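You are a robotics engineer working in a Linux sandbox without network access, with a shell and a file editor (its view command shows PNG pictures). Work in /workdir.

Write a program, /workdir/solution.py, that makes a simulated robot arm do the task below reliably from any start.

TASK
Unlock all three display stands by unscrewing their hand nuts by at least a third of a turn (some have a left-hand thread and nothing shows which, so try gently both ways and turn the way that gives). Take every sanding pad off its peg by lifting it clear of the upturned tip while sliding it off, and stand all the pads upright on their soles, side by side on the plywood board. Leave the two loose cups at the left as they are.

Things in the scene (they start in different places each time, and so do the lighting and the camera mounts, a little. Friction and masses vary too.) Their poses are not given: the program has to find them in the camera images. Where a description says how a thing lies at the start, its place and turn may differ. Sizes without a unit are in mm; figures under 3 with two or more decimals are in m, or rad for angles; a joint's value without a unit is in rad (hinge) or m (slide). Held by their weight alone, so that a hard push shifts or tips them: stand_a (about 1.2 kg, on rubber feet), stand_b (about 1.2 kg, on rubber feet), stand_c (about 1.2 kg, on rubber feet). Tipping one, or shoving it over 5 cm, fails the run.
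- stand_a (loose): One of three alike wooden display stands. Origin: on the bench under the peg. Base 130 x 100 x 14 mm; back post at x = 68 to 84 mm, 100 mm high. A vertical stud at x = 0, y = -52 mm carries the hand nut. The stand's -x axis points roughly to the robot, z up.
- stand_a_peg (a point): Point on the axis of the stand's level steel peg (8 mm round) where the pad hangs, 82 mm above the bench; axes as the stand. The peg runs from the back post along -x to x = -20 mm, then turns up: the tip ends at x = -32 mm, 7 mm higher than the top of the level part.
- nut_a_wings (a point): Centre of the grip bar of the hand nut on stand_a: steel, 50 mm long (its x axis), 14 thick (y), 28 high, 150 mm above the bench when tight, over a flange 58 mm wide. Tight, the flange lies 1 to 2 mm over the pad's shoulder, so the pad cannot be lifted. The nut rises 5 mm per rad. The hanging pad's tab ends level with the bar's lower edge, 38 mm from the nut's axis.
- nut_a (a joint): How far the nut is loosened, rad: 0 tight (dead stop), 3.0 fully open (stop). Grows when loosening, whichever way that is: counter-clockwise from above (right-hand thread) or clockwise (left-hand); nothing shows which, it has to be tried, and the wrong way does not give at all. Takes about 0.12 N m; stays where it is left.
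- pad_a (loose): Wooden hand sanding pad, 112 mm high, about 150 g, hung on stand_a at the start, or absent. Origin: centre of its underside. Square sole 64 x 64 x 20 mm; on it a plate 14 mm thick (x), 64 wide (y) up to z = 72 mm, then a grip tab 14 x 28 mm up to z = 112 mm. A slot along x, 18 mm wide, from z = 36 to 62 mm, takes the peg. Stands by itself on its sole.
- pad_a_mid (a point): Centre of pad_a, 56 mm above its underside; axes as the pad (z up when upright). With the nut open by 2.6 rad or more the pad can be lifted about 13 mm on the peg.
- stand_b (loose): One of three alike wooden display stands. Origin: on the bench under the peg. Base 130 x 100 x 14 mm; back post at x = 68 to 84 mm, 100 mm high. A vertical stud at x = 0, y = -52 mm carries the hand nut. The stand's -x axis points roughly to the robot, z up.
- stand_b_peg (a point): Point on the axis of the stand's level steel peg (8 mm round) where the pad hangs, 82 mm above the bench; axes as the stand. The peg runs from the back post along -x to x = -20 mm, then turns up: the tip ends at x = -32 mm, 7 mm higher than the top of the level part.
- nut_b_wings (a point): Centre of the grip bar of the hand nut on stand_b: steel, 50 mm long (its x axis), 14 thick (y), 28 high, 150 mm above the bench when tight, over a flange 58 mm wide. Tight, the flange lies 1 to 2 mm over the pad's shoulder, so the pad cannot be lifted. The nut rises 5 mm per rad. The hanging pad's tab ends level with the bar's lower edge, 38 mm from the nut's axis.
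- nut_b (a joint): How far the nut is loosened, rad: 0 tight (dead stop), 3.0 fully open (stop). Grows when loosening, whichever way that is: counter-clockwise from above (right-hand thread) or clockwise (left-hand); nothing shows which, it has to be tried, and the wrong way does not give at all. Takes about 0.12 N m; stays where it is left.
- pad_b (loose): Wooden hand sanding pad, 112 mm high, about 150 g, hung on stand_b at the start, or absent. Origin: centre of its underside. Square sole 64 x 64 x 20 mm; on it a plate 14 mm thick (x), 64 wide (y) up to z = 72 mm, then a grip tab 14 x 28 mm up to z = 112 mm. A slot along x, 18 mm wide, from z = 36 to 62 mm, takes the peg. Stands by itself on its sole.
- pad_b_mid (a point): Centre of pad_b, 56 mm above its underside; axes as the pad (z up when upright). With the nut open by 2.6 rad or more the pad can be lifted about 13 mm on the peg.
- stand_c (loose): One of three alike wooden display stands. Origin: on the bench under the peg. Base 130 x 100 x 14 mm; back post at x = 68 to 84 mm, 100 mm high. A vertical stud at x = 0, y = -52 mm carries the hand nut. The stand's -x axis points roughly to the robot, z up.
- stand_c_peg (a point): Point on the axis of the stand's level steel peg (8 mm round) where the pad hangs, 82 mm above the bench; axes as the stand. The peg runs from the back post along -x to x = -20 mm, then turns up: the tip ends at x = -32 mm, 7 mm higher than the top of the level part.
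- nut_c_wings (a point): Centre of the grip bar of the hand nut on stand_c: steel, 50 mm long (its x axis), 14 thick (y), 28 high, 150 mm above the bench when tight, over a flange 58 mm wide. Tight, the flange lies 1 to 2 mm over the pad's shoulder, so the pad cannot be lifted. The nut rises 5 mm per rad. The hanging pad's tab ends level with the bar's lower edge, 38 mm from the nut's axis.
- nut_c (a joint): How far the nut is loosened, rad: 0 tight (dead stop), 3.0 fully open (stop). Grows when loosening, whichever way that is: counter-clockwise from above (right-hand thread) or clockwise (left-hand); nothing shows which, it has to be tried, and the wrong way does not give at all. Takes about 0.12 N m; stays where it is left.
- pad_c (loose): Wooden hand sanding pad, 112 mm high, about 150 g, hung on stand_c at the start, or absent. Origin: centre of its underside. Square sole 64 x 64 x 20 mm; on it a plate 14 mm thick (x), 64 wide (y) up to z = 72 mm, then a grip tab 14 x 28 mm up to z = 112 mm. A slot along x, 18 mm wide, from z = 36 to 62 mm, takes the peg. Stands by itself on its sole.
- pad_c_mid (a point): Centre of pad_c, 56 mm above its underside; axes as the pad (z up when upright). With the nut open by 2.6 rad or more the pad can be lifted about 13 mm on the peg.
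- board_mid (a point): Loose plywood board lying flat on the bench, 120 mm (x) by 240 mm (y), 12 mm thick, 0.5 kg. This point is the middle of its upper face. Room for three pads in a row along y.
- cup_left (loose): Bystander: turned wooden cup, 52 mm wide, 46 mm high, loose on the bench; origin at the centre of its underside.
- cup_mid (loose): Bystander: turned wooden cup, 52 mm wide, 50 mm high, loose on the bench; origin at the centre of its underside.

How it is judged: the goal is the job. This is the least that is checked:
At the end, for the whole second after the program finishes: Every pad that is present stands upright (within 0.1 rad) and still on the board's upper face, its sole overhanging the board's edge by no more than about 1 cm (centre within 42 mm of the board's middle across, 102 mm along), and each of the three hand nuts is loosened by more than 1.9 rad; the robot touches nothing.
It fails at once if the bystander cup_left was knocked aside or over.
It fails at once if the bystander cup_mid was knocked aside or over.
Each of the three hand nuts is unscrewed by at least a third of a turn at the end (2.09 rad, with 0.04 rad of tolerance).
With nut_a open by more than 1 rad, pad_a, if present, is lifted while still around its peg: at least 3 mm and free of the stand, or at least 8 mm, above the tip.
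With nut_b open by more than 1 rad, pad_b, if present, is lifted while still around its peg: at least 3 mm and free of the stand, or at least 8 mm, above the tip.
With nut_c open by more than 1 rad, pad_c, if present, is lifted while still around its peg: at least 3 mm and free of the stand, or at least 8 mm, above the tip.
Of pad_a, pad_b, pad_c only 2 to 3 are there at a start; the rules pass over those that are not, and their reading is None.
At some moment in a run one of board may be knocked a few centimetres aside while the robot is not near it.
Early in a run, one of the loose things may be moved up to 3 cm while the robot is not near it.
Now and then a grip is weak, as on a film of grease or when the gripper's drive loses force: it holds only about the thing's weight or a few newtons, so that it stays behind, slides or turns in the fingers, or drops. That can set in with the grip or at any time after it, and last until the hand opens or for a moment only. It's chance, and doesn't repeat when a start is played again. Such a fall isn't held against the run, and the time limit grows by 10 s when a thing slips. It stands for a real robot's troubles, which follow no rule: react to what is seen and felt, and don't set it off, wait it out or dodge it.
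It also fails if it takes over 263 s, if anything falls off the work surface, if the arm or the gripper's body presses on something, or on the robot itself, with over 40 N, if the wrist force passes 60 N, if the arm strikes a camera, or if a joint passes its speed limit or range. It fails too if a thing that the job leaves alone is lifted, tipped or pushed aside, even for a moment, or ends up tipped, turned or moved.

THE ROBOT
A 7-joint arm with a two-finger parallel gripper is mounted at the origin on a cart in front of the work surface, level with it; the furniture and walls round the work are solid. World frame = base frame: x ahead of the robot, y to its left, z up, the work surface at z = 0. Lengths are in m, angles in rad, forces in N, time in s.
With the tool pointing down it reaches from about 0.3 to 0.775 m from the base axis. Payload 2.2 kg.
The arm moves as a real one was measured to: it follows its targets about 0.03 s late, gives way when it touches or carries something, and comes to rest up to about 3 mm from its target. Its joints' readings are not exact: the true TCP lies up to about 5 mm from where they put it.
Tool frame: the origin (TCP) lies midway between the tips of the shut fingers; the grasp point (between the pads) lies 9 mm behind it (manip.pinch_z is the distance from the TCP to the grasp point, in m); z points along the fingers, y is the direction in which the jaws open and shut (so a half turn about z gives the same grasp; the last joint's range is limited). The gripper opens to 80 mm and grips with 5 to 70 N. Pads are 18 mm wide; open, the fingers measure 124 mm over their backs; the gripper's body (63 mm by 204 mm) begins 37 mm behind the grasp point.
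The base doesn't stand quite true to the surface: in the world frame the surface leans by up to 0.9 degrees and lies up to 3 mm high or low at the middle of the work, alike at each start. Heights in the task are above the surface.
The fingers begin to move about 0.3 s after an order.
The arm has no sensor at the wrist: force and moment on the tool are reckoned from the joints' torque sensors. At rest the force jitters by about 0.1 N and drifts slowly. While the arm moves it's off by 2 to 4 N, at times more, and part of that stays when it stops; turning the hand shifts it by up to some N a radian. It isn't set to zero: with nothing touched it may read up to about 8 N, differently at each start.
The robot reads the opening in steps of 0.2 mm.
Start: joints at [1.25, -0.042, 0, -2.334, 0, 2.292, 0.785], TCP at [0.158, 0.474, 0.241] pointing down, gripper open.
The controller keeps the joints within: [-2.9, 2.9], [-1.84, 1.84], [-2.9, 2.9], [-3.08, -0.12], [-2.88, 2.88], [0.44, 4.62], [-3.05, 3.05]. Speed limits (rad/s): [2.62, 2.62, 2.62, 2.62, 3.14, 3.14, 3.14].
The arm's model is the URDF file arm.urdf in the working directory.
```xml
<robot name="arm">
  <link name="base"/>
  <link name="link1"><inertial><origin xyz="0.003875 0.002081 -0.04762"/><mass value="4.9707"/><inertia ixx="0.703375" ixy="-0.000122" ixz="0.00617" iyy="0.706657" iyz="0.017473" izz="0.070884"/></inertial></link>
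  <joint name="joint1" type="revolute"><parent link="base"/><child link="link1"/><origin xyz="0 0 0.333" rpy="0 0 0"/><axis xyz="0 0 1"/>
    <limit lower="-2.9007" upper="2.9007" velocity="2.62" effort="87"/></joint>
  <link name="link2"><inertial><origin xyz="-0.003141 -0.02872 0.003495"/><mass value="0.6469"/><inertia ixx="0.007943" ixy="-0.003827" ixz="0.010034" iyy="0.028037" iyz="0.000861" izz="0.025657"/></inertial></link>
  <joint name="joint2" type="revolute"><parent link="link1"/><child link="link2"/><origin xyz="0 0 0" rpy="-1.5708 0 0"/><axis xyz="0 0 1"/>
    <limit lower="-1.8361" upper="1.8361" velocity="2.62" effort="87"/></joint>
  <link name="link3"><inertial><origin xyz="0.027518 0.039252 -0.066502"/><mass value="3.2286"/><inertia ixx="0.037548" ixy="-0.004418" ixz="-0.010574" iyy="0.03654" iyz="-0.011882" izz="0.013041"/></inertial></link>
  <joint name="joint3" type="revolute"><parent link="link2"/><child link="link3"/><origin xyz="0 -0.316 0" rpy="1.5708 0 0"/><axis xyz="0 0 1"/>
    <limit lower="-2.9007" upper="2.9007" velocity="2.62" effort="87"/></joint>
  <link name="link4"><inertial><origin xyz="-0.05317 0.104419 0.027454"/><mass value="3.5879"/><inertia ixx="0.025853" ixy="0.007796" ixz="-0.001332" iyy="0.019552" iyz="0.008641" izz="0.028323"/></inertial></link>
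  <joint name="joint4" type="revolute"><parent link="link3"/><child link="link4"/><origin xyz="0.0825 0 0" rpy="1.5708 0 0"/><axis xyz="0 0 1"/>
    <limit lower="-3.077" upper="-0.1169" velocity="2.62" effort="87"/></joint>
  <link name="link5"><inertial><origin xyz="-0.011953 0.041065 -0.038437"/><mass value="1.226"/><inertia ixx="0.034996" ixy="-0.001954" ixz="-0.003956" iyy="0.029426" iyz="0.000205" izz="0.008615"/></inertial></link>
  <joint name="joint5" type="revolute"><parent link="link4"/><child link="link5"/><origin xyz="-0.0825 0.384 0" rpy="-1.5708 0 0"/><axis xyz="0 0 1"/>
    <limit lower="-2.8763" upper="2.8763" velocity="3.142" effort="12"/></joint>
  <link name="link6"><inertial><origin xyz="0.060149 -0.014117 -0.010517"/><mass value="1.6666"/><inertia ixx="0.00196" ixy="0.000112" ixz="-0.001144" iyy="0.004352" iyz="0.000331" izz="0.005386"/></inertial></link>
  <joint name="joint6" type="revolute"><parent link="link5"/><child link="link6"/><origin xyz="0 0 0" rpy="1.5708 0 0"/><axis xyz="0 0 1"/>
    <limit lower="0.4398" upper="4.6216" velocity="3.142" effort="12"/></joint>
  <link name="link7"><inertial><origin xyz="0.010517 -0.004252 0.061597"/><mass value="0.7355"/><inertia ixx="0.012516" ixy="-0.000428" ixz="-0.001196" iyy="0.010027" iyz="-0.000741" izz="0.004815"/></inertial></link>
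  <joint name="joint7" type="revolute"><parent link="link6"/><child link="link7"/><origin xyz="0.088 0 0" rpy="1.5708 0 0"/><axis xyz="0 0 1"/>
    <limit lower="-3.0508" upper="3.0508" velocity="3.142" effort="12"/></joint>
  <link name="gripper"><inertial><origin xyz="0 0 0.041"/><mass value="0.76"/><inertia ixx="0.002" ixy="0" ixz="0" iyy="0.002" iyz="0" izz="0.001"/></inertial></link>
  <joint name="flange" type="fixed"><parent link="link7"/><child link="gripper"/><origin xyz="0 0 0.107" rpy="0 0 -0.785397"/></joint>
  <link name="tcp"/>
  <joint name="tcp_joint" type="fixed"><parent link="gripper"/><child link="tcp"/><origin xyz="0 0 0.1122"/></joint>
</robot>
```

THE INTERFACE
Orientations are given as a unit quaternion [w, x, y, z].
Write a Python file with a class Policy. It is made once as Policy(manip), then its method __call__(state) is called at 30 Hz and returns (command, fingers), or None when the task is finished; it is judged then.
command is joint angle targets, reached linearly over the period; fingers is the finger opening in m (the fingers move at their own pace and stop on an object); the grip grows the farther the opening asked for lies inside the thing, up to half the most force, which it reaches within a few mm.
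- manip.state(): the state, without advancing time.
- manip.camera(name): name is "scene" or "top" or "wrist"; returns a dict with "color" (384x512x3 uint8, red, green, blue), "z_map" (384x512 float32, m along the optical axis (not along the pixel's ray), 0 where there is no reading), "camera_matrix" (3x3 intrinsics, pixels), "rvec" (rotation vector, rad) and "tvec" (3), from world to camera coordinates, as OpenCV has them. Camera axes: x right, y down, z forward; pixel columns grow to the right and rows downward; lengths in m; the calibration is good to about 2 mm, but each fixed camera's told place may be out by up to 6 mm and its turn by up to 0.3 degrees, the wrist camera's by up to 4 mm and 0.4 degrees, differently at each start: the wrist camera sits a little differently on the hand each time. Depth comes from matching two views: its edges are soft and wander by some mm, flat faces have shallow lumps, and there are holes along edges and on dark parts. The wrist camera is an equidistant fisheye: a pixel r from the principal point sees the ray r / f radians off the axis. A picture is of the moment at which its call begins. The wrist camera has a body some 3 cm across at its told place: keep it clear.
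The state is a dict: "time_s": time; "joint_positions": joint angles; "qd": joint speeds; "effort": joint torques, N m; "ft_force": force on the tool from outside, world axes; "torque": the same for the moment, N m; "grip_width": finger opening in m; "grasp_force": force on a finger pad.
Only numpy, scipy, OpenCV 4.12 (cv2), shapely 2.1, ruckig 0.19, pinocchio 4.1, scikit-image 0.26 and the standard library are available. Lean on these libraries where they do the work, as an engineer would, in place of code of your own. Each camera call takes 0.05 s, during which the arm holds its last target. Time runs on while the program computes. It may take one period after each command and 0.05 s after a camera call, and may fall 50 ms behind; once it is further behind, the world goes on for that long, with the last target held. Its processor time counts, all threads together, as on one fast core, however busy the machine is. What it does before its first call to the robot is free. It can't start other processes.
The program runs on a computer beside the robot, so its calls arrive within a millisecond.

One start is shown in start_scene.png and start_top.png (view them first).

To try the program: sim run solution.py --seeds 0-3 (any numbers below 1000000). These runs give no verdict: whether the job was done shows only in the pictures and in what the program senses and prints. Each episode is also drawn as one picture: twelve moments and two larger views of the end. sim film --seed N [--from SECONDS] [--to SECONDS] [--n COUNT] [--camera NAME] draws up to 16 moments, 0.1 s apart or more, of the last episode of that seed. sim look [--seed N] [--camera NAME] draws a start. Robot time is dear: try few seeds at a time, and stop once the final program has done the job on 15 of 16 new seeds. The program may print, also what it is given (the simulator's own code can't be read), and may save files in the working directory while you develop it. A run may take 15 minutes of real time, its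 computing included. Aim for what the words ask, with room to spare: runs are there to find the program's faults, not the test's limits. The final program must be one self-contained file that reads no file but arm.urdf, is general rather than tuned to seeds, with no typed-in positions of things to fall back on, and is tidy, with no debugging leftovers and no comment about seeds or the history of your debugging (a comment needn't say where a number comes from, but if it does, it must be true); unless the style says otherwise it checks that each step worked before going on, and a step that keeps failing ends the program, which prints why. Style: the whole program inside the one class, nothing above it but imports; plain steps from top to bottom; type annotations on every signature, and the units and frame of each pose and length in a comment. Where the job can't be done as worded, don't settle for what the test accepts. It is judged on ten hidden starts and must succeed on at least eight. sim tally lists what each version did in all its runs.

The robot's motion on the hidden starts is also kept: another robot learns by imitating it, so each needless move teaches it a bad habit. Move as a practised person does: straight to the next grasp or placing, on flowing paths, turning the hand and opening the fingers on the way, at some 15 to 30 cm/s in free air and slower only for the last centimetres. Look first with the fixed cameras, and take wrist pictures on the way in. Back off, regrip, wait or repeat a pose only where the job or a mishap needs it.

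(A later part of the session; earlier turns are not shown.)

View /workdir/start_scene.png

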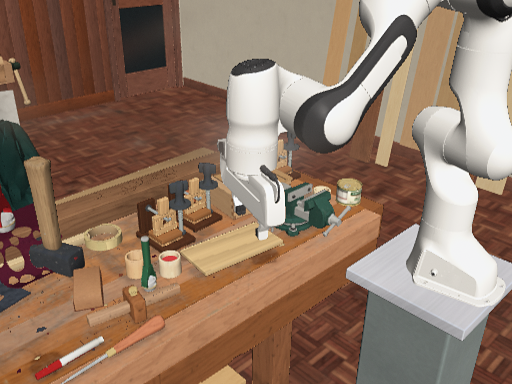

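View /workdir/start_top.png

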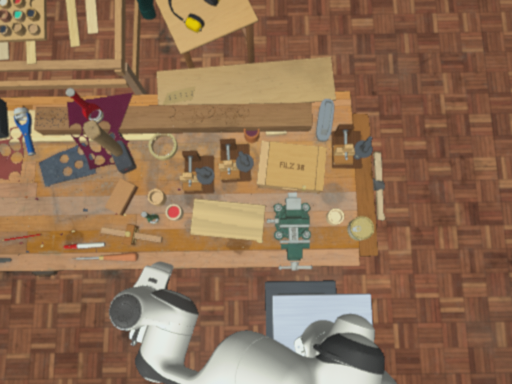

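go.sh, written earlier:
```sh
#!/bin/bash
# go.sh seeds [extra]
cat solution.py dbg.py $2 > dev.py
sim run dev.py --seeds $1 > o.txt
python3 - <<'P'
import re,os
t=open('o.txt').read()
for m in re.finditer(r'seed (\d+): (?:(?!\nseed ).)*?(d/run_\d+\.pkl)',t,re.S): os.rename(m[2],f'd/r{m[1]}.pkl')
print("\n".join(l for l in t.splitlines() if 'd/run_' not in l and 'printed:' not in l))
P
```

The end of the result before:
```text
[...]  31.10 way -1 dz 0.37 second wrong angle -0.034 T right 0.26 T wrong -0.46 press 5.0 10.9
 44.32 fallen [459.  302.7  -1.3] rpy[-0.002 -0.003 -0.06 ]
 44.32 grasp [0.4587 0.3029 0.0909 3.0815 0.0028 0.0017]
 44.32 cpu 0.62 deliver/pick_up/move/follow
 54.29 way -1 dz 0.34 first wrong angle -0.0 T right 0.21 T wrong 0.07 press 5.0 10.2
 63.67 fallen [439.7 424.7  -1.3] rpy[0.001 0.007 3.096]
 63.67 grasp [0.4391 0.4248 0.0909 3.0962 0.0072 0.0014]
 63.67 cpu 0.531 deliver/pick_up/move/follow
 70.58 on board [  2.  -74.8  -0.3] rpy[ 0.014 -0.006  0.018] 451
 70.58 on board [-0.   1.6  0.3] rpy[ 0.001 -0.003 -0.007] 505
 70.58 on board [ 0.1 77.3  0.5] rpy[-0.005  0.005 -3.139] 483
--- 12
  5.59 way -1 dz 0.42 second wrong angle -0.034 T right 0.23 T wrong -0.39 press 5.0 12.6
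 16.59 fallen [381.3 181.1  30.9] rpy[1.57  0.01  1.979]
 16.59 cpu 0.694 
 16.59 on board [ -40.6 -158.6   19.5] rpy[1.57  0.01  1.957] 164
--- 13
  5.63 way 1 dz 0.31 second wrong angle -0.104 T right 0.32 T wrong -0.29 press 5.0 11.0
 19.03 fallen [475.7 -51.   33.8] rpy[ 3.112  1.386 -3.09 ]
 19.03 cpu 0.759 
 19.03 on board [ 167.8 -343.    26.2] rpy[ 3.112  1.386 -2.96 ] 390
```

```bash
cd /workdir; for i in 11 12 13; do cp d/r$i.pkl d/rdrop$i.pkl; done; python3 - <<'E'
from u import *
ims=[]
for r,t in((11,19.09),(12,16.59),(13,19.03)):
    log,pics,txt=pickle.load(open(f'd/r{r}.pkl','rb'))
    c=[x for x in pics if abs(x[1]['time_s']-t)<.01][0][2];ims.append(cv2.resize(c['color'][40:340,100:412,::-1],None,fx=2,fy=2))
cv2.imwrite('a.png',np.hstack(ims))
E
```

View /workdir/a.png

View /workdir/pics/film_38_11.png

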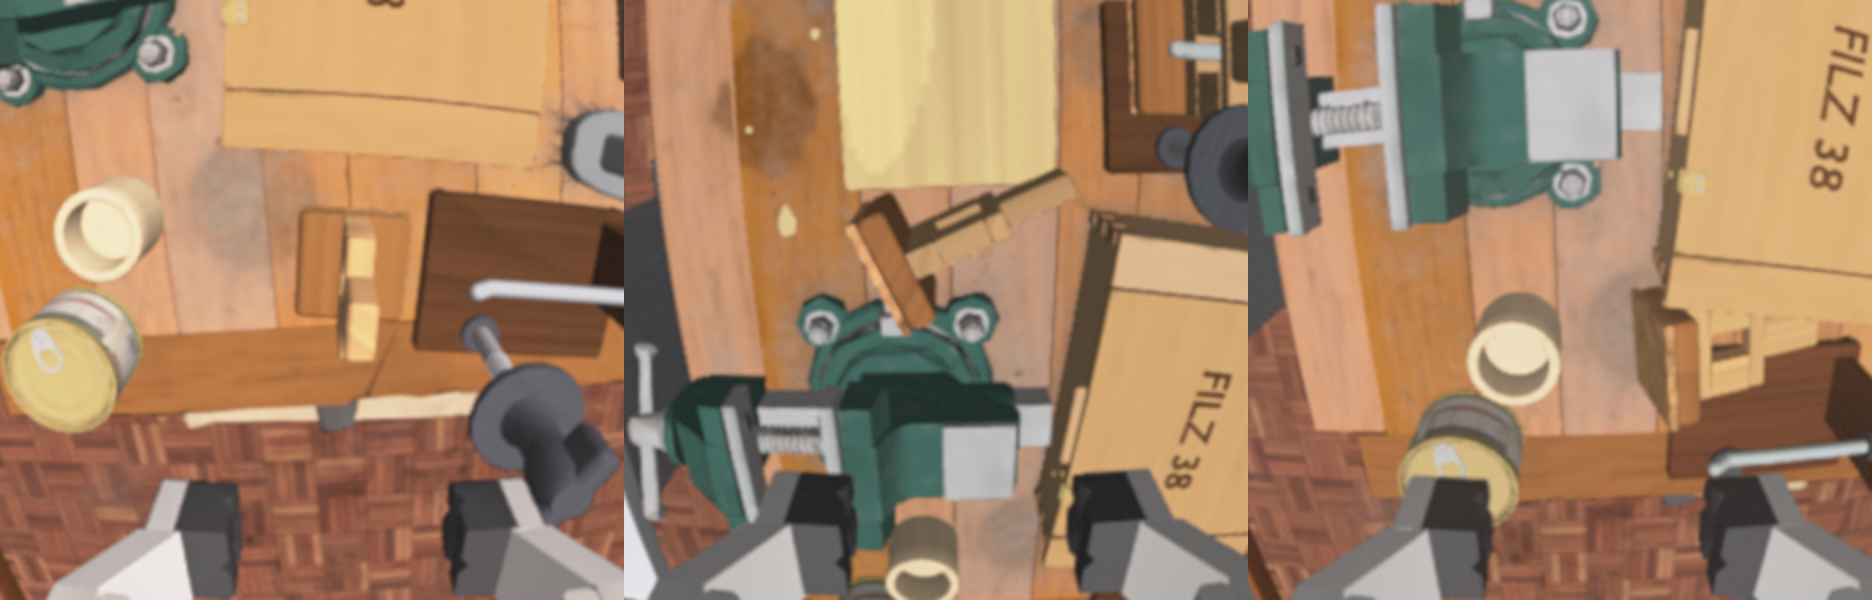

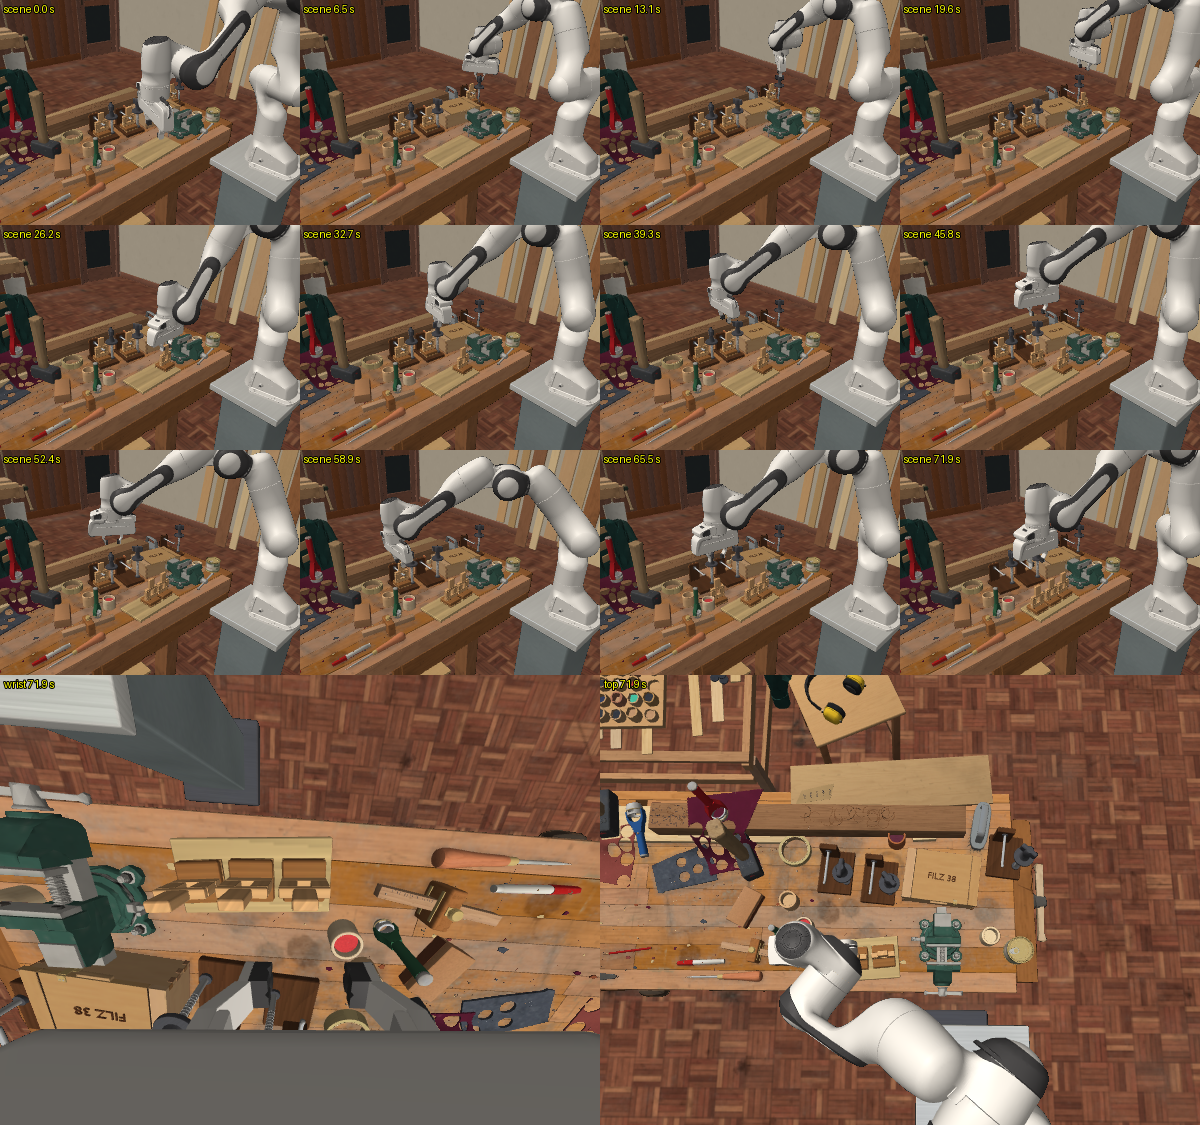

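```bash
cd /workdir; python3 - <<'E'
from ed import *
fn('_deliver','''
    def _deliver(self, stand: SimpleNamespace | None, along: float, near: np.ndarray) -> Generator:
        """Brings a pad from its stand, or from near a point, to board frame y = along."""
        for _ in range(self.TRIES):
            try:
                if stand is not None and stand.has_pad:
                    obstacles = yield from self._unhook(stand)
                else:
                    pad, cloud = yield from self._search(near)
                    if self._in_place(pad, along):
                        self.placed[along] = self.board.inverse() * pad
                        return
                    obstacles = self._obstacles(cloud, pad, None)
                    grip = self._choose_grip(pad, self._standing_grips(pad), obstacles, along)
                    if grip is None:
                        near = yield from self._lay_on_board(pad, obstacles, along)
                        continue
                    yield from self._pick_up(pad, grip)
                    self._see_held_pad(self._cloud("wrist"))
                yield from self._carry(self._place_for_held(along, obstacles), obstacles)
                yield from self._set_down(along, obstacles)
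                return
            except self.Mishap as reason:
                print(f"Trying again at {self.state['time_s']:.1f} s: {reason}.")
                near = self._tool().translation
                self.held = None
                yield from self._stop(8)
                yield from self._release()
                yield from self._withdraw()
        raise RuntimeError("a pad could not be brought to the board")
''')
fn('_carry','''
    def _carry(self, place: pin.SE3, obstacles: np.ndarray) -> Generator:
        """Takes the held pad to just above a pose, no higher than the things between ask."""
        hover = self._pose([0, 0, 0.034]) * place
        target = hover * self.held.inverse()
        start = self._samples(self.PAD, self._pose_at(self.goal) * self.held)
        end = self._samples(self.PAD, hover)
        leaning = self.held.rotation[2, 2] > -0.9  # such a hand reaches out low beside the pad
        lane = shapely.MultiPoint(np.vstack([start, end])[:, :2]).convex_hull
        crossed = shapely.contains_xy(lane.buffer(0.1 if leaning else 0.01), obstacles[:, :2])
        climb = obstacles[crossed, 2].max(initial=0) + 0.025 - end[:, 2].min()  # m above the hover
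        if climb > 0.012 or start[:, 2].min() < 0.04:
            over = self._pose([0, 0, max(climb, 0)]) * target
            rise = over.translation[2] - self.goal[2]  # m
            yield from self._rise(over.translation[2], blend=np.clip(0.6 * rise, 0.01, 0.04))
            yield from self._move(over, blend=0.045)
        yield from self._move(target, blend=0.004)
''')
rep('''        place = self._choose_place(along, self.held, obstacles)[0]
        if place is None:
            raise self.Mishap("the pad has turned too far in the fingers")
''','''        place = self._place_for_held(along, obstacles)
''')
rep('''        yield from self._rise(self.LOOK_Z, blend=0.06)
''','''        yield from self._withdraw()

    def _place_for_held(self, along: float, obstacles: np.ndarray) -> pin.SE3:
        """Pose for the pad in the hand at board frame y = along."""
        place = self._choose_place(along, self.held, obstacles)[0]
        if place is None:
            raise self.Mishap("the board cannot be reached with this grip")
        return place
''')
rep("room = min(self._clearance(self.HAND, tool, obstacles), 0.012)","room = min(self._hand_room(tool, obstacles, place.translation[2]), 0.012)")
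rep('''    def _check_row(''','''    def _in_place(self, pad: pin.SE3, along: float) -> bool:
        """Whether a pad stands squarely on the board at board frame y = along."""
        miss = self.board.actInv(pad.translation)[1] - along  # m
        askew = self._wrap(self._yaw(pad) - self._yaw(self.board), np.pi / 2)
        return self._stands_on_board(pad) and abs(miss) < 0.006 and abs(askew) < 0.15

    def _check_row(''')
fn('_pick_up','''
    def _pick_up(self, pad: pin.SE3, grip: pin.SE3) -> Generator:
        """Takes a grip (tool pose, pad frame) on a fallen pad and lifts it free."""
        before = pad * grip * self._pose([0, 0, -0.035])
        above = pin.SE3(before.rotation, np.r_[before.translation[:2], self.goal[2]])
        yield from self._move(above, blend=0.02)
        yield from self._move(before, blend=0.01)
        yield from self._grasp(pad * grip, speed=0.06)
        self.held = self._tool().inverse() * pad
        yield from self._shift([0, 0, 0.012], speed=0.08, blend=0.002, push=12.0)

        # From under a peg or a nut the pad has to be drawn out before it can rise.
        for stand in self.stands:
            x, y, z = self._samples(self.PAD, stand.pose.inverse() * pad).T  # stand frame
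            under = (np.abs(x) < 0.04) & (np.abs(y + 0.038) < 0.045) & (z < 0.08)
            if under.any():
                out = stand.pose.rotation @ [-0.043 - x[under].max(), 0, 0]
                yield from self._shift(out, speed=0.1, blend=0.003, push=10.0)

    def _lay_on_board(self, pad: pin.SE3, obstacles: np.ndarray, along: float) -> Generator[Any, None, np.ndarray]:
        """Lifts a hemmed-in pad out by its sole and lays it where it can be stood up; returns where."""
        edges = [self._pose([0, 0, 0.01], quarter * np.pi / 2) * pin.exp6(np.array([0, 0, 0, np.pi / 2, 0, 0]))
                 for quarter in range(4)]  # pad frame; z points from the sole's middle to an edge
        grips = [edge * self._pinch(yaw, lean, [0, 0, 0.023])
                 for edge, yaw, lean in product(edges, (0, np.pi), np.linspace(-0.6, 0.6, 5))]
        grip = self._choose_grip(pad, grips, obstacles, None)
        if grip is None:
            raise RuntimeError("a fallen pad lies where the hand cannot grip it")
        for y, turn in product((0, along, 0.07), np.array([0, 1, -1, 2, -2, 3, -3, 4]) * np.pi / 4):
            lay = self._pose([0, 0, 0], turn) * pin.SE3(pad.rotation, np.zeros(3)) * self._pose([0, 0, -0.05])
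            lowest = self._samples(self.PAD, lay)[:, 2].min()  # m, from the pad's middle
            lay = self._pose(self._apply(self.board, np.array([0, y, 0.001 - lowest]))) * lay
            if (self._clearance(self.PAD, lay, obstacles) > 0.012
                    and self._clearance(self.HAND, lay * grip, obstacles) > 0.005 and self._reachable(lay * grip)
                    and self._choose_grip(lay, self._standing_grips(lay), obstacles, along, 0.003) is not None):
                break
        else:
            raise RuntimeError("there is no room to turn a fallen pad upright")
        yield from self._pick_up(pad, grip)
        yield from self._carry(lay, obstacles)
        with suppress(self.Mishap):  # resistance is the board
            yield from self._move(lay * self.held.inverse(), speed=0.04, push=6.0)
        self.held = None
        yield from self._release()
        yield from self._withdraw()
        return (lay * grip).translation

    def _standing_grips(self, pad: pin.SE3) -> list[pin.SE3]:
        """Tool poses (pad frame) on the tab or the plate's edges, which leave the sole free."""
        grips = []
        for quarter, lean in product(range(4), np.linspace(-1.2, 1.2, 13)):
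            yaw = quarter * np.pi / 2
            sideways = np.array([np.cos(yaw), np.sin(yaw), 0])  # pad frame, along the jaws' faces
            raised = 0.004 * (pad.rotation[2] @ sideways) * sideways  # keeps the tips off the bench
            grips.append(self._pinch(yaw, lean, raised + [0, 0, self.TAB_GRASP - 0.012 * abs(lean)]))
            if quarter % 2 and abs(lean) > 0.5:
                grips.append(self._pinch(yaw, lean, 0.023 * np.sign(lean) * sideways + [0, 0, 0.06]))
        return grips
''')
fn('_choose_grasp','''
    def _choose_grip(self, pad: pin.SE3, grips: list[pin.SE3], obstacles: np.ndarray,
                     along: float | None, least: float = -0.002) -> pin.SE3 | None:
        """The grip (pad frame) with most room for the hand, if one has more than least (m).

        Unless along is None, the room for setting the pad down at that board frame y counts too.
        """
        floor = self._samples(self.PAD, pad)[:, 2].min()  # m, world z
        options = []
        for grip in grips:
            tilt, lean = np.arccos(np.clip([-(pad * grip).rotation[2, 2], -grip.rotation[2, 2]], -1, 1))
            twist = abs(self._coordinates(pad * grip)[3] - self.goal[3])
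            if tilt < 1.1:
                options.append((0.003 * (tilt ** 2 + lean ** 2) + 0.0005 * twist, grip))
        best, best_score = None, -np.inf
        for cost, grip in sorted(options, key=itemgetter(0)):
            if 0.008 - cost <= best_score:
                break
            tool = pad * grip
            path = [self._pose([0, 0, z]) * tool * self._pose([0, 0, -0.035]) for z in (0, 0.04, 0.08)]
            room = min(0.008, *(self._hand_room(pose, obstacles, floor) for pose in [tool] + path))
            if room > max(least, best_score + cost) and self._reachable(tool):
                if along is not None:
                    room = min(room, self._choose_place(along, grip.inverse(), obstacles)[1])
                if room > max(least, best_score + cost):
                    best, best_score = grip, room - cost
        return best
''')
rep('''    def _outline(''','''    def _hand_room(self, tool: pin.SE3, obstacles: np.ndarray, floor: float) -> float:
        """Least distance (m) of the hand from some points and from a floor at world z."""
        lowest = self._samples(self.HAND, tool)[:, 2].min()
        return min(self._clearance(self.HAND, tool, obstacles), lowest - floor)

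    def _samples(self, boxes: np.ndarray, pose: pin.SE3) -> np.ndarray:
        """A grid of points on the upper and lower faces of a shape at a pose."""
        grid = np.mgrid[-1:1:7j, -1:1:7j, -1:1:2j].reshape(3, -1).T
        return self._apply(pose, (boxes[:, None, :3] + boxes[:, None, 3:] * grid).reshape(-1, 3))

    def _outline(''')
s=open('solution.py').read();i=s.index('    @staticmethod\n    def _top_points');j=s.index('    @staticmethod\n    def _count');open('solution.py','w').write((s[:i]+s[j:]).replace('_tab_grasp','_pinch'))
rep("self._apply(pad, self._top_points(self.PAD * [1, 1, 1, 0.85, 0.85, 0.85]))","self._samples(self.PAD * [1, 1, 1, 0.85, 0.85, 0.85], pad)")
rep("- 8 * seen_through","- 4 * seen_through")
rep("self._apply(pose, self._top_points(boxes)) for","self._samples(boxes, pose) for")
rep('''        for index in np.argsort([option[0] for option in options]):
            cost, place, tool = options[index]
''','''        for cost, place, tool in sorted(options, key=itemgetter(0)):
''')
rep("from types","from operator import itemgetter\nfrom types")
rep('''    def _rise(''','''    def _withdraw(self) -> Generator:
        """Takes the open hand up and away from a pad; a leaning hand backs off it first."""
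        tool = self._pose_at(self.goal)
        if tool.rotation[2, 2] > -0.9:
            yield from self._move(tool * self._pose([0, 0, -0.035]), speed=0.15, blend=0.01)
        yield from self._rise(self.LOOK_Z, blend=0.045)

    def _rise(''')
rep('''    def _search(''','''    # ---------------------------------------------------------------- a fallen pad

    def _search(''')
rep('''    def _choose_grasp(s,*a):
        r=super()._choose_grasp(*a);s.say('grasp',s._coordinates(r));return r''','''    def _pick_up(s,p,g):
        s.say('grasp',s._coordinates(p*g),g.translation);yield from super()._pick_up(p,g)''','dbg.py')
E
cat > lay.py <<'E'

_B2=Policy
class Policy(_B2):
    """one stand only: the right-hand pad is let go somewhere along its carry, several times over"""
    k=0;cnt=0;op=0;armed=True
    def _run(s):
        s._calibrate_wrist_camera();s._survey();s.fingers=s.OPEN;t=s.stands[0]
        yield from s._unscrew(t)
        yield from s._deliver(t,-s.PITCH,t.pose.translation);print('RECOVERED',round(s.state['time_s'],1))
        rng=np.random.default_rng()
        for _ in range(2):
            p=s.board*s.placed.pop(-s.PITCH);pad,cloud=yield from s._search(p.translation);ob=s._obstacles(cloud,pad,None)
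            yield from s._pick_up(pad,s._choose_grip(pad,s._standing_grips(pad),ob,0.))
            yield from s._rise(.24,.01)
            u=rng.uniform(0,.5);e=t.pose.act(np.array([-.081,0,0]))
            yield from s._shift(np.r_[u*(e-s.goal[:3])[:2],0],.25,0);s.held=None
            yield from s._release();print('DROP',round(s.state['time_s'],1))
            for _ in range(25): yield s._tick()
            yield from s._deliver(None,-s.PITCH,s.goal[:3].copy());print('RECOVERED',round(s.state['time_s'],1))
    def inject(s,r):
        if 'carry' in s.where() and s.armed:
            if not s.k: s.k=int(np.random.default_rng().integers(12,42))
            s.cnt+=1
            if s.cnt>=s.k: s.armed=False;s.op=4;print('DROP',round(s.state['time_s'],1))
        if s.op: s.op-=1;return r[0],.03
        return r
E
./go.sh 12-15 lay.py; python3 su.py 12 13 14 15| grep -vE 'min pull| way '
```

```text
seed 12: ran (53.28 s, 2.35 s of it while the program computed)
  peaks (forces smoothed over 0.04 s; joint_speed as a share of its limit): {'wrist_N': 11.03, 'joint_speed': 0.91}
    DROP 14.3
    Trying again at 15.0 s: the pad slipped out of the fingers.
    RECOVERED 23.1
    DROP 28.6
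    RECOVERED 38.7
    DROP 45.2
    RECOVERED 52.0
seed 13: ran (58.77 s, 4.62 s of it while the program computed)
  peaks (forces smoothed over 0.04 s; joint_speed as a share of its limit): {'wrist_N': 12.11, 'joint_speed': 0.64}
    DROP 17.5
    Trying again at 18.2 s: the pad slipped out of the fingers.
    RECOVERED 26.4
    DROP 31.9
    Trying again at 37.3 s: the pad slipped out of the fingers.
    RECOVERED 47.3
    DROP 52.4
    Giving up: a fallen pad is nowhere to be seen.
seed 14: ran (40.05 s, 2.48 s of it while the program computed)
  peaks (forces smoothed over 0.04 s; joint_speed as a share of its limit): {'wrist_N': 20.82, 'joint_speed': 0.64}
    DROP 17.6
    Trying again at 18.3 s: the pad slipped out of the fingers.
    RECOVERED 25.6
    DROP 30.9
    Trying again at 37.0 s: the hand met resistance.
    Giving up: there is no room to turn a fallen pad upright.
seed 15: ran (21.94 s, 0.86 s of it while the program computed)
  peaks (forces smoothed over 0.04 s; joint_speed as a share of its limit): {'wrist_N': 8.87, 'joint_speed': 0.64}
    DROP 17.7
    Trying again at 18.4 s: the pad slipped out of the fingers.
    Giving up: there is no room to turn a fallen pad upright.
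seed 12 drawn, picture: /workdir/pics/film_42_12.png
seed 13 drawn, picture: /workdir/pics/film_42_13.png
seed 14 drawn, picture: /workdir/pics/film_42_14.png
seed 15 drawn, picture: /workdir/pics/film_42_15.png
4 run
--- 12
 16.42 fallen [460.8  65.   85.3] rpy[0.004 0.334 0.057]
 16.42 grasp [ 0.491   0.0664  0.1724  1.6266 -0.004   0.334 ] [0.     0.     0.0922]
 16.42 cpu 0.889 deliver/pick_up/pick_up/move/follow
 21.53 cpu 0.076 deliver/set_down/move/follow
 23.70 fallen [408.3 259.1  11.1] rpy[ 0.002 -0.011 -3.134]
 23.70 grasp [0.4093 0.2593 0.1033 1.5786 0.0024 0.011 ] [-0.      0.      0.0922]
 23.70 cpu 0.65 pick_up/pick_up/move/follow
 29.81 fallen [412.9 176.8  40.3] rpy[ 2.397  1.254 -1.448]
 29.81 grasp [0.3492 0.2271 0.0176 2.6299 0.784  0.3026] [ 0.0036 -0.      0.0842]
 29.81 cpu 0.855 deliver/pick_up/pick_up/move/follow
 36.83 cpu 0.067 deliver/set_down/move/follow
 39.69 fallen [418.3 269.6  10.5] rpy[-0.053  0.075 -1.882]
 39.69 grasp [ 0.4207  0.2616  0.1024  2.834  -0.053  -0.0755] [-0.     -0.0002  0.0922]
 39.69 cpu 0.598 pick_up/pick_up/move/follow
 46.50 fallen [444.2 187.4   6.1] rpy[ 0.038 -0.178  1.254]
 46.50 grasp [ 0.4423  0.1709  0.0968  2.8315 -0.037  -0.1776] [0.     0.0001 0.0922]
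 46.50 cpu 0.687 deliver/pick_up/pick_up/move/follow
 50.42 cpu 0.076 deliver/set_down/move/follow
 51.43 on board [  0.1 -80.5  -0.5] rpy[-0.001  0.004  1.556] 534
  jolt 32.88 [-2.7  2.4  7. ] deliver/pick_up/pick_up/grasp/follow
  weak 2 (13.98, 'deliver/carry/move/follow') (14.02, 'deliver/carry/move/follow')
--- 13
 19.53 fallen [408.4  89.  101.2] rpy[-0.064  0.353 -0.275]
 19.53 grasp [0.4406 0.0857 0.1875 1.3173 0.0596 0.3541] [ 0.     -0.0002  0.0922]
 19.53 cpu 1.093 deliver/pick_up/pick_up/move/follow
 26.96 fallen [334.3 230.9  10.6] rpy[-0.007 -0.005 -0.102]
 26.96 grasp [ 0.3339  0.2315  0.1028  1.4687  0.0069 -0.0048] [ 0.     -0.      0.0922]
 26.96 cpu 0.64 pick_up/pick_up/move/follow
 33.08 fallen [370.8 150.7  15.8] rpy[-0.571 -0.002 -0.   ]
 33.08 grasp [ 0.3706  0.199   0.0918  1.5696  0.3712 -0.0026] [ 0.     -0.0004  0.09  ]
 33.08 cpu 1.208 deliver/pick_up/pick_up/move/follow
 38.74 fallen False
 38.74 cpu 0.636 deliver/search/move/follow
 40.61 fallen [371.3 151.   15.8] rpy[-0.566  0.003  0.001]
 40.61 grasp [ 0.3715  0.2004  0.0937  0.0008  0.0033 -0.5659] [-0.     -0.      0.0922]
 40.61 cpu 0.979 deliver/pick_up/pick_up/move/follow
 47.86 fallen [334.3 235.5  10.5] rpy[0.005 0.008 3.019]
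 47.86 grasp [ 0.3337  0.236   0.1027 -0.1231 -0.0079 -0.0051] [-0.      0.      0.0922]
 47.86 cpu 0.594 pick_up/pick_up/move/follow
 53.59 fallen False
 53.59 cpu 0.628 deliver/search/move/follow
 56.80 fallen False
 56.80 cpu 0.679 

  jolt 44.46 [ 2.1  7.2 -4.2] deliver/carry/rise/shift/follow
  weak 18 (16.47, 'deliver/unhook/leave_stand/move/follow') (37.24, 'deliver/carry/rise/shift/follow')
--- 14
 19.53 fallen [392.2 207.2  10.8] rpy[-0.006 -0.004  2.297]
 19.53 grasp [ 0.3919  0.2066  0.103   2.297  -0.0036 -0.0061] [ 0.     -0.      0.0922]
 19.53 cpu 0.777 deliver/pick_up/pick_up/move/follow
 24.16 cpu 0.068 deliver/set_down/move/follow
 26.19 fallen [379.1 202.6  10.6] rpy[-0.029 -0.042  1.793]
 26.19 grasp [ 0.3773  0.1984  0.1027  1.7928 -0.0416 -0.0294] [ 0.0002 -0.      0.0922]
 26.19 cpu 0.78 pick_up/pick_up/move/follow
 32.17 fallen [346.  248.   11.1] rpy[-0.022  0.    -1.045]
 32.17 grasp [ 0.3478  0.249   0.1032  2.0963 -0.0005  0.0217] [-0.      0.      0.0922]
 32.17 cpu 0.711 deliver/pick_up/pick_up/move/follow
 37.99 fallen [355.7 205.7  46.5] rpy[-3.131  1.313 -1.816]
 37.99 cpu 0.861 
 37.99 on board [-15.4 -40.4  35.5] rpy[-3.131  1.313 -1.819] 118
  jolt 36.96 [-8.5  5.5 34.8] deliver/carry/move/follow
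--- 15
 19.73 fallen [425.7 174.2  43.8] rpy[2.271 1.07  3.005]
 19.73 cpu 0.993 
 19.73 on board [  22.4 -138.3   34.4] rpy[2.271 1.07  2.977] 461
```

```bash
cd /workdir; for i in 12 13 14 15; do cp d/r$i.pkl d/rlay$i.pkl; done; python3 lg.py 14 | tail -14;python3 lg.py 14 34 37.1 4|cut -c1-140; python3 lg.py 12 | sed -n '/^ 29/,/^ 40/p';  python3 - <<'E'
from u import *
ims=[]
for r,t in((12,39.69),(13,38.74),(13,53.59),(13,56.8),(14,26.19),(14,32.17),(14,37.99),(15,19.73)):
    log,pics,txt=pickle.load(open(f'd/r{r}.pkl','rb'))
    c=[x for x in pics if abs(x[1]['time_s']-t)<.01][0][2];ims.append(c['color'][...,::-1])
cv2.imwrite('a.png',np.vstack([np.hstack(ims[:4]),np.hstack(ims[4:])]))
E
```

View /workdir/a.png

```text
 26.19 board wrist [370.7 257.   11.1] rpy[ 0.    -0.     0.007]
 26.19 fallen [379.1 202.6  10.6] rpy[-0.029 -0.042  1.793]
 26.19 grasp [ 0.3773  0.1984  0.1027  1.7928 -0.0416 -0.0294] [ 0.0002 -0.      0.0922]
 26.19 cpu 0.78 pick_up/pick_up/move/follow
 32.17 board wrist [369.5 247.6  11.2] rpy[ 0.    -0.     0.024]
 32.17 fallen [346.  248.   11.1] rpy[-0.022  0.    -1.045]
 32.17 on board [-23.4   1.   -0.1] rpy[-0.022  0.    -1.069] 279
 32.17 grasp [ 0.3478  0.249   0.1032  2.0963 -0.0005  0.0217] [-0.      0.      0.0922]
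 32.17 cpu 0.711 deliver/pick_up/pick_up/move/follow
 35.58 held change [-0.3 -0.  -1.1] rpy[ 0.    -0.007  0.   ] world [346.6 248.7  18.7] rpy[-0.019 -0.006 -1.045] 400
 37.99 board wrist [371.  246.1  11.1] rpy[ 0.    -0.     0.004]
 37.99 fallen [355.7 205.7  46.5] rpy[-3.131  1.313 -1.816]
 37.99 on board [-15.4 -40.4  35.5] rpy[-3.131  1.313 -1.819] 118
 37.99 cpu 0.861 
34.08 [348. 249. 141.] yaw2.096 -0.002 e [-0.1 -0.7 -0.7] F [1.  0.5 0.9] Tz+0.04 e7+0.03 w42.1 g0 deliver/pick_up/pick_up/grasp/move/follow
34.21 [348. 249. 132.] yaw2.096 -0.001 e [ 0.1 -0.4  1.8] F [2.  1.3 0.9] Tz+0.06 e7+0.08 w42.1 g0 deliver/pick_up/pick_up/grasp/move/follow
34.34 [348. 249. 124.] yaw2.096 -0.001 e [-0.3 -0.7  2.9] F [1.8 1.  1. ] Tz+0.05 e7+0.07 w42.1 g0 deliver/pick_up/pick_up/grasp/move/follow
34.48 [348. 249. 116.] yaw2.096 -0.001 e [-0.2 -0.7  1.6] F [3.6 1.4 0.1] Tz+0.18 e7+0.19 w42.1 g0 deliver/pick_up/pick_up/grasp/move/follow
34.61 [348. 249. 109.] yaw2.096 -0.002 e [-0.1 -0.6  1.4] F [ 2.8  0.7 -0.9] Tz+0.16 e7+0.12 w42.1 g0 deliver/pick_up/pick_up/grasp/move/fol
34.74 [348. 249. 104.] yaw2.096 -0.002 e [-0.  -0.6  0.4] F [ 4.1  0.2 -1.2] Tz+0.27 e7+0.28 w42.1 g0 deliver/pick_up/pick_up/grasp/follow
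34.88 [348. 249. 103.] yaw2.096 -0.002 e [ 0.1 -0.5 -0.2] F [ 3.9 -0.2 -1. ] Tz+0.30 e7+0.29 w42.1 g0 deliver/pick_up/pick_up/grasp/follow
35.01 [348. 249. 103.] yaw2.096 -0.002 e [ 0.1 -0.5 -0.2] F [ 4.  -0.1 -0.8] Tz+0.30 e7+0.30 w38.6 g0 deliver/pick_up/pick_up/grasp
35.14 [348. 249. 103.] yaw2.096 -0.002 e [ 0.2 -0.4 -0.1] F [ 4.   0.2 -0.7] Tz+0.28 e7+0.29 w27.8 g35 deliver/pick_up/pick_up/grasp
35.27 [348. 249. 103.] yaw2.096 -0.002 e [ 0.2 -0.4 -0.1] F [ 3.7  0.  -1.2] Tz+0.28 e7+0.29 w27.8 g35 deliver/pick_up/pick_up/shift/follow
35.41 [348. 249. 107.] yaw2.096 -0.002 e [ 0.4 -0.3 -3.6] F [ 3.5 -0.5 -2.5] Tz+0.29 e7+0.31 w27.8 g35 deliver/pick_up/pick_up/shift/follow
35.54 [348. 249. 113.] yaw2.096 -0.001 e [ 0.7 -0.  -3.5] F [ 2.3  0.3 -2.2] Tz+0.14 e7+0.14 w27.8 g35 deliver/pick_up/pick_up/shift/follow
35.73 [348. 249. 116.] yaw2.096 -0.001 e [ 0.4 -0.2 -1.1] F [ 2.9 -0.1 -2.4] Tz+0.23 e7+0.25 w27.8 g35 deliver/carry/rise/shift/follow
35.86 [348. 249. 127.] yaw2.096 -0.001 e [ 0.6 -0.1 -8.6] F [ 1.1 -0.1 -4.5] Tz+0.09 e7+0.11 w27.8 g35 deliver/carry/rise/shift/follow
35.99 [348. 249. 154.] yaw2.096 -0.001 e [  1.5   0.6 -11.6] F [ 2.4  1.3 -3.6] Tz+0.09 e7+0.10 w27.8 g35 deliver/carry/rise/shift/follow
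36.12 [348. 249. 188.] yaw2.096 -0.001 e [ 1.2  0.5 -7.4] F [ 1.7  1.9 -1.6] Tz-0.02 e7+0.04 w27.8 g35 deliver/carry/rise/shift/follow
36.26 [348. 248. 216.] yaw2.090 +0.003 e [ 0.   0.7 -2.9] F [ 1.7  1.5 -0.8] Tz+0.07 e7+0.24 w27.8 g35 deliver/carry/move/follow
36.39 [351. 237. 229.] yaw2.025 +0.015 e [-1.4  5.6 -0.6] F [ 1.4  3.1 -1.4] Tz+0.11 e7+0.17 w27.8 g35 deliver/carry/move/follow
36.52 [358. 213. 231.] yaw1.877 +0.020 e [-0.5  6.6 -0.3] F [ 3.2  2.6 -1.9] Tz+0.08 e7-0.04 w27.8 g35 deliver/carry/move/follow
36.66 [366. 187. 231.] yaw1.714 +0.016 e [ 0.4  2.3 -1.2] F [ 1.6  0.1 -3.3] Tz-0.03 e7-0.12 w27.8 g35 deliver/carry/move/follow
36.79 [370. 171. 223.] yaw1.614 +0.005 e [ 0.2 -1.3  3.8] F [ 2.3  0.3 -1.1] Tz-0.13 e7-0.13 w27.8 g35 deliver/carry/move/follow
36.92 [371. 167. 201.] yaw1.593 +0.000 e [-1.3 -2.8  9. ] F [1.4 0.9 0.2] Tz-0.12 e7+0.02 w27.8 g35 deliver/carry/move/follow
37.06 [371. 167. 194.] yaw1.593 +0.001 e [2.2 5.6 3.7] F [ 1.3  6.4 13.7] Tz-0.04 e7-0.01 w27.8 g35 deliver/release
 29.81 board wrist [418.5 339.1  11.4] rpy[ 0.     0.    -0.006]
 29.81 fallen [412.9 176.8  40.3] rpy[ 2.397  1.254 -1.448]
 29.81 on board [  -4.7 -162.3   28.9] rpy[ 2.397  1.254 -1.442] 163
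 29.81 grasp [0.3492 0.2271 0.0176 2.6299 0.784  0.3026] [ 0.0036 -0.      0.0842]
 29.81 cpu 0.855 deliver/pick_up/pick_up/move/follow
 33.77 held change [ 1.4 -0.6 -2.4] rpy[-0.     0.006  0.   ] world [414.6 174.4  45.1] rpy[ 2.408  1.252 -1.437] 524
 36.83 board wrist [419.4 342.4  12.7] rpy[ 0.    -0.     0.018]
 36.83 held change [-1. -0.  0.] rpy[-0.     0.011  0.   ] world [416.2 257.1  45.1] rpy[0.006 0.016 1.567] 517
 36.83 cpu 0.067 deliver/set_down/move/follow
 37.84 on board [ -1.8 -80.4  -0.8] rpy[-0.004 -0.005  1.562] 323
 39.69 board wrist [417.9 336.9  11.4] rpy[ 0.    -0.     0.012]
 39.69 fallen [418.3 269.6  10.5] rpy[-0.053  0.075 -1.882]
 39.69 grasp [ 0.4207  0.2616  0.1024  2.834  -0.053  -0.0755] [-0.     -0.0002  0.0922]
 39.69 cpu 0.598 pick_up/pick_up/move/follow
 46.50 board wrist [419.5 335.4  10.8] rpy[ 0.    -0.     0.022]
 46.50 fallen [444.2 187.4   6.1] rpy[ 0.038 -0.178  1.254]
 46.50 on board [  21.5 -148.5   -4.7] rpy[ 0.038 -0.178  1.232] 261
 46.50 grasp [ 0.4423  0.1709  0.0968  2.8315 -0.037  -0.1776] [0.     0.0001 0.0922]
 46.50 cpu 0.687 deliver/pick_up/pick_up/move/follow
 49.37 held change [ 0.   0.4 -1.4] rpy[-0.006 -0.     0.   ] world [445.6 187.9  13.3] rpy[ 0.03  -0.181  1.254] 433
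 50.42 board wrist [420.9 336.9  10.6] rpy[ 0.    -0.     0.012]
 50.42 held change [0.  0.1 0.1] rpy[ 0.001 -0.     0.   ] world [418.8 257.7  48.7] rpy[ 0.002 -0.006  1.588] 460
 50.42 cpu 0.076 deliver/set_down/move/follow
 51.43 on board [  0.1 -80.5  -0.5] rpy[-0.001  0.004  1.556] 534
```

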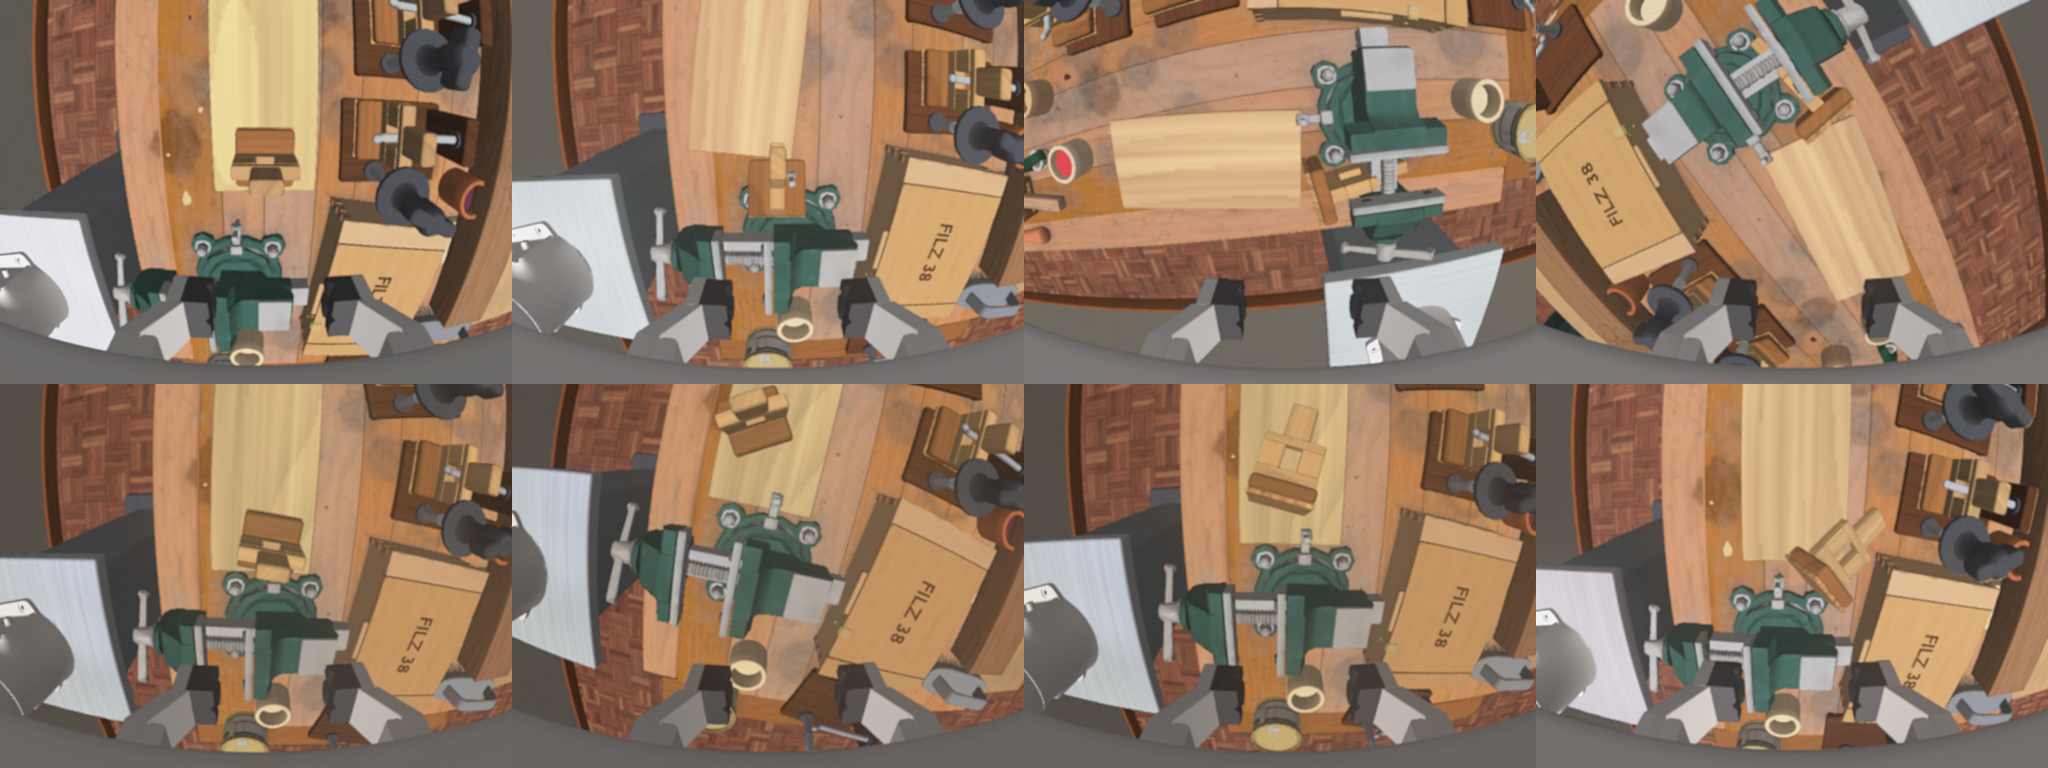

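```bash
cd /workdir; python3 - <<'E'
from ed import *
rep('''        row = [(index - (count - 1) / 2) * self.PITCH for index in range(count)]  # board frame y
''','')
rep("row[len(self.placed)], stand","self._next_place(count), stand")
rep('''        self.placed = {}  # place in the row (m, board frame y) -> pad pose, board frame''','''        self.placed = []  # poses of the pads on the board, board frame''')
s=open('solution.py').read().replace("self.placed[along] = self.board.inverse() * pad","self.placed.append(self.board.inverse() * pad)");open('solution.py','w').write(s)
rep("for along, pose in self.placed.items():","for index, pose in enumerate(self.placed):")
rep("            del self.placed[along]\n","            along = self.placed.pop(index).translation[1]\n")
rep("self.placed.values()","self.placed")
rep('''    def _deliver(''','''    def _next_place(self, count: int) -> float:
        """Board frame y (m) for the next of count pads; the row closes up if it began late."""
        if not self.placed:
            return -(count - 1) / 2 * self.PITCH
        last = self.placed[-1].translation[1]
        return last + np.clip((0.087 - last) / (count - len(self.placed)), 0.069, self.PITCH)

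    def _deliver(''')
rep('''        for quarter, across in product(range(4), (0, -0.01, -0.02)):  # across: board frame x
            place = self.board * self._pose([across, along, 0], quarter * np.pi / 2)
            tool = place * held.inverse()
            twist = abs(self._coordinates(tool)[3] - yaw_now)
            options.append((0.003 * twist + 0.1 * abs(across), place, tool))
''','''        # Board frame, m: the first pad may move up the row if something juts over the board's end.
        line = min(self.placed[-1].translation[0], 0) if self.placed else 0
        for x, dy in product((0, -0.01, -0.02), (0,) if self.placed else (0, 0.007, 0.014, 0.021, 0.028)):
            spot = self.board * self._pose([x, along + dy, 0])
            squeeze = 0 if self.placed else max(0.004 - self._clearance(self.PAD_ROOM, spot, obstacles), 0)
            for quarter in range(4):
                place = spot * self._pose([0, 0, 0], quarter * np.pi / 2)
                tool = place * held.inverse()
                twist = abs(self._coordinates(tool)[3] - self.goal[3])
                options.append((0.003 * twist + 0.1 * (abs(x - line) + dy) + squeeze, place, tool))
''')
rep('''        obstacles = np.vstack([obstacles, self._known_points(None)])
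        obstacles = obstacles[np.linalg.norm(obstacles - self.board.translation, axis=1) < 0.35]
        yaw_now = self.goal[3]
''','''        obstacles = self._within(np.vstack([obstacles, self._known_points(None)]), self.board.translation, 0.35)
''')
fn('_clearance','''
    def _clearance(self, boxes: np.ndarray, pose: pin.SE3, points: np.ndarray) -> float:
        """Least distance (m) between a shape and some points, up to 0.03."""
        shape = self._samples(boxes, pose)
        close = np.all((points > shape.min(axis=0) - 0.03) & (points < shape.max(axis=0) + 0.03), axis=1)
        return self._distances(boxes, pose, points[close]).min(initial=0.03)
''')
rep("x_scale=np.repeat([0.001, 0.02], 3) @ basis, max_nfev=12, ftol=1e-3)","x_scale=margin * np.repeat([0.5, 12], 3) @ basis, max_nfev=15, ftol=1e-3)")
rep("obstacles, along, 0.003)","obstacles, along, 0.001)")
rep("raised = 0.004 *","raised = 0.006 *")
rep('''        self.board = self._pose(np.r_[centre, z], yaws[turn].mean())
''','''        board = self._pose(np.r_[centre, z], yaws[turn].mean())

        # Pads ride along when the board is knocked; a small change is only a better view of it.
        if self.placed and abs(spot) < 0.01 and abs(self._yaw(self.board.inverse() * board)) < 0.05:
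            self.placed = [board.inverse() * self.board * pose for pose in self.placed]
        self.board = board
''')
rep('''                best, best_score = pad, score
        return best''','''                best, best_score = pad, score
        if best is None:
            return None
        return self._fit(self.PAD, best, new, range(6), margins=(0.012, 0.008, 0.004))[0]''')
rep("s.placed.pop(-s.PITCH)","s.placed.pop()",'lay.py')
E
cat > b.py <<'E'
from u import *
import solution,time
class Mn:
    pinch_z=.0088
    def state(s): return pics[0][1]
    def camera(s,n): return s.c
for r in ('drop12','drop13','lay12','lay13','lay14','lay15'):
  log,pics,txt=pickle.load(open(f'd/r{r}.pkl','rb'))
  m=Mn();p=solution.Policy(m);m.c=pics[0][2];p._calibrate_wrist_camera();m.c=pics[1][2];p._survey();p.stands[0].has_pad=False
  for l in txt:
    if 'fallen' in l:
        t=float(l.split()[0]);_,p.state,m.c=[x for x in pics if abs(x[1]['time_s']-t)<.006][0]
        p.joints=p.state['joint_positions'].copy();p.goal=p._coordinates(p._tool());p.strokes=[];cl=p._cloud('wrist');p._see_board(cl);t0=time.time();pad=p._see_fallen_pad(cl,p.goal[:3])
        if pad is None: print(r,t,'none');continue
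        ob=p._obstacles(cl,pad,None);g=p._choose_grip(pad,p._standing_grips(pad),ob,-.079);res='direct'
        if g is None:
            gen=p._lay_on_board(pad,ob,-.079)
            try: next(gen);L=gen.gi_frame.f_locals;res=f"relay y{L['y']} tab->{L['lay'].rotation[:,2]}"
            except RuntimeError as e: res=str(e)
        print(r,t,pad.translation*1000,pin.rpy.matrixToRpy(pad.rotation).round(2),res,round(time.time()-t0,1))
E
python3 b.py
```

```text
drop12 16.59 [381.305  181.0508  30.9059] [1.57 0.01 1.98] relay y0 tab->[-0.3969  0.9179  0.001 ] 0.9
drop13 19.03 [475.6733 -50.9086  33.815 ] [ 3.12  1.39 -3.08] a fallen pad lies where the hand cannot grip it 0.7
lay12 16.42 [460.7968  65.0159  85.3137] [0.   0.33 0.06] direct 0.8
lay12 23.7 [408.789  259.0764  11.0872] [-0.    0.02  0.  ] direct 0.6
lay12 29.81 [412.7331 176.5777  40.5125] [ 2.42  1.26 -1.43] direct 0.6
lay12 39.69 [418.1574 268.3604  10.5837] [-0.05  0.06 -1.9 ] direct 0.5
lay12 46.5 [444.2011 187.4073   6.0775] [ 0.04 -0.18  1.25] direct 0.6
lay13 19.53 [408.2039  88.9334 101.0133] [-0.06  0.35 -0.28] direct 0.6
lay13 26.96 [334.3406 230.8881  10.5797] [-0.01 -0.   -0.1 ] direct 0.5
lay13 33.08 [370.7999 150.6625  15.7851] [-0.57 -0.   -0.  ] direct 0.7
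lay13 38.74 [536.3485 288.7947  63.1061] [1.72 1.04 1.73] a fallen pad lies where the hand cannot grip it 0.6
lay13 40.61 [371.4694 151.1517  15.8049] [-0.56  0.    0.  ] direct 0.6
lay13 47.86 [334.2908 235.4721  10.4961] [0.01 0.01 3.02] direct 0.5
lay13 53.59 none
lay13 56.8 none
lay14 19.53 [392.0642 207.1483  10.7778] [-0.01 -0.    2.3 ] direct 0.6
lay14 26.19 [377.8892 202.0284  10.6243] [-0.02 -0.04  1.79] direct 0.5
lay14 32.17 [346.0322 248.0178  11.0663] [-0.02  0.   -1.05] direct 0.6
lay14 37.99 [355.7431 205.6785  46.5236] [-3.13  1.31 -1.82] there is no room to turn a fallen pad upright 0.6
lay15 19.73 [425.698  174.1918  43.8246] [2.27 1.07 3.01] there is no room to turn a fallen pad upright 0.7
```

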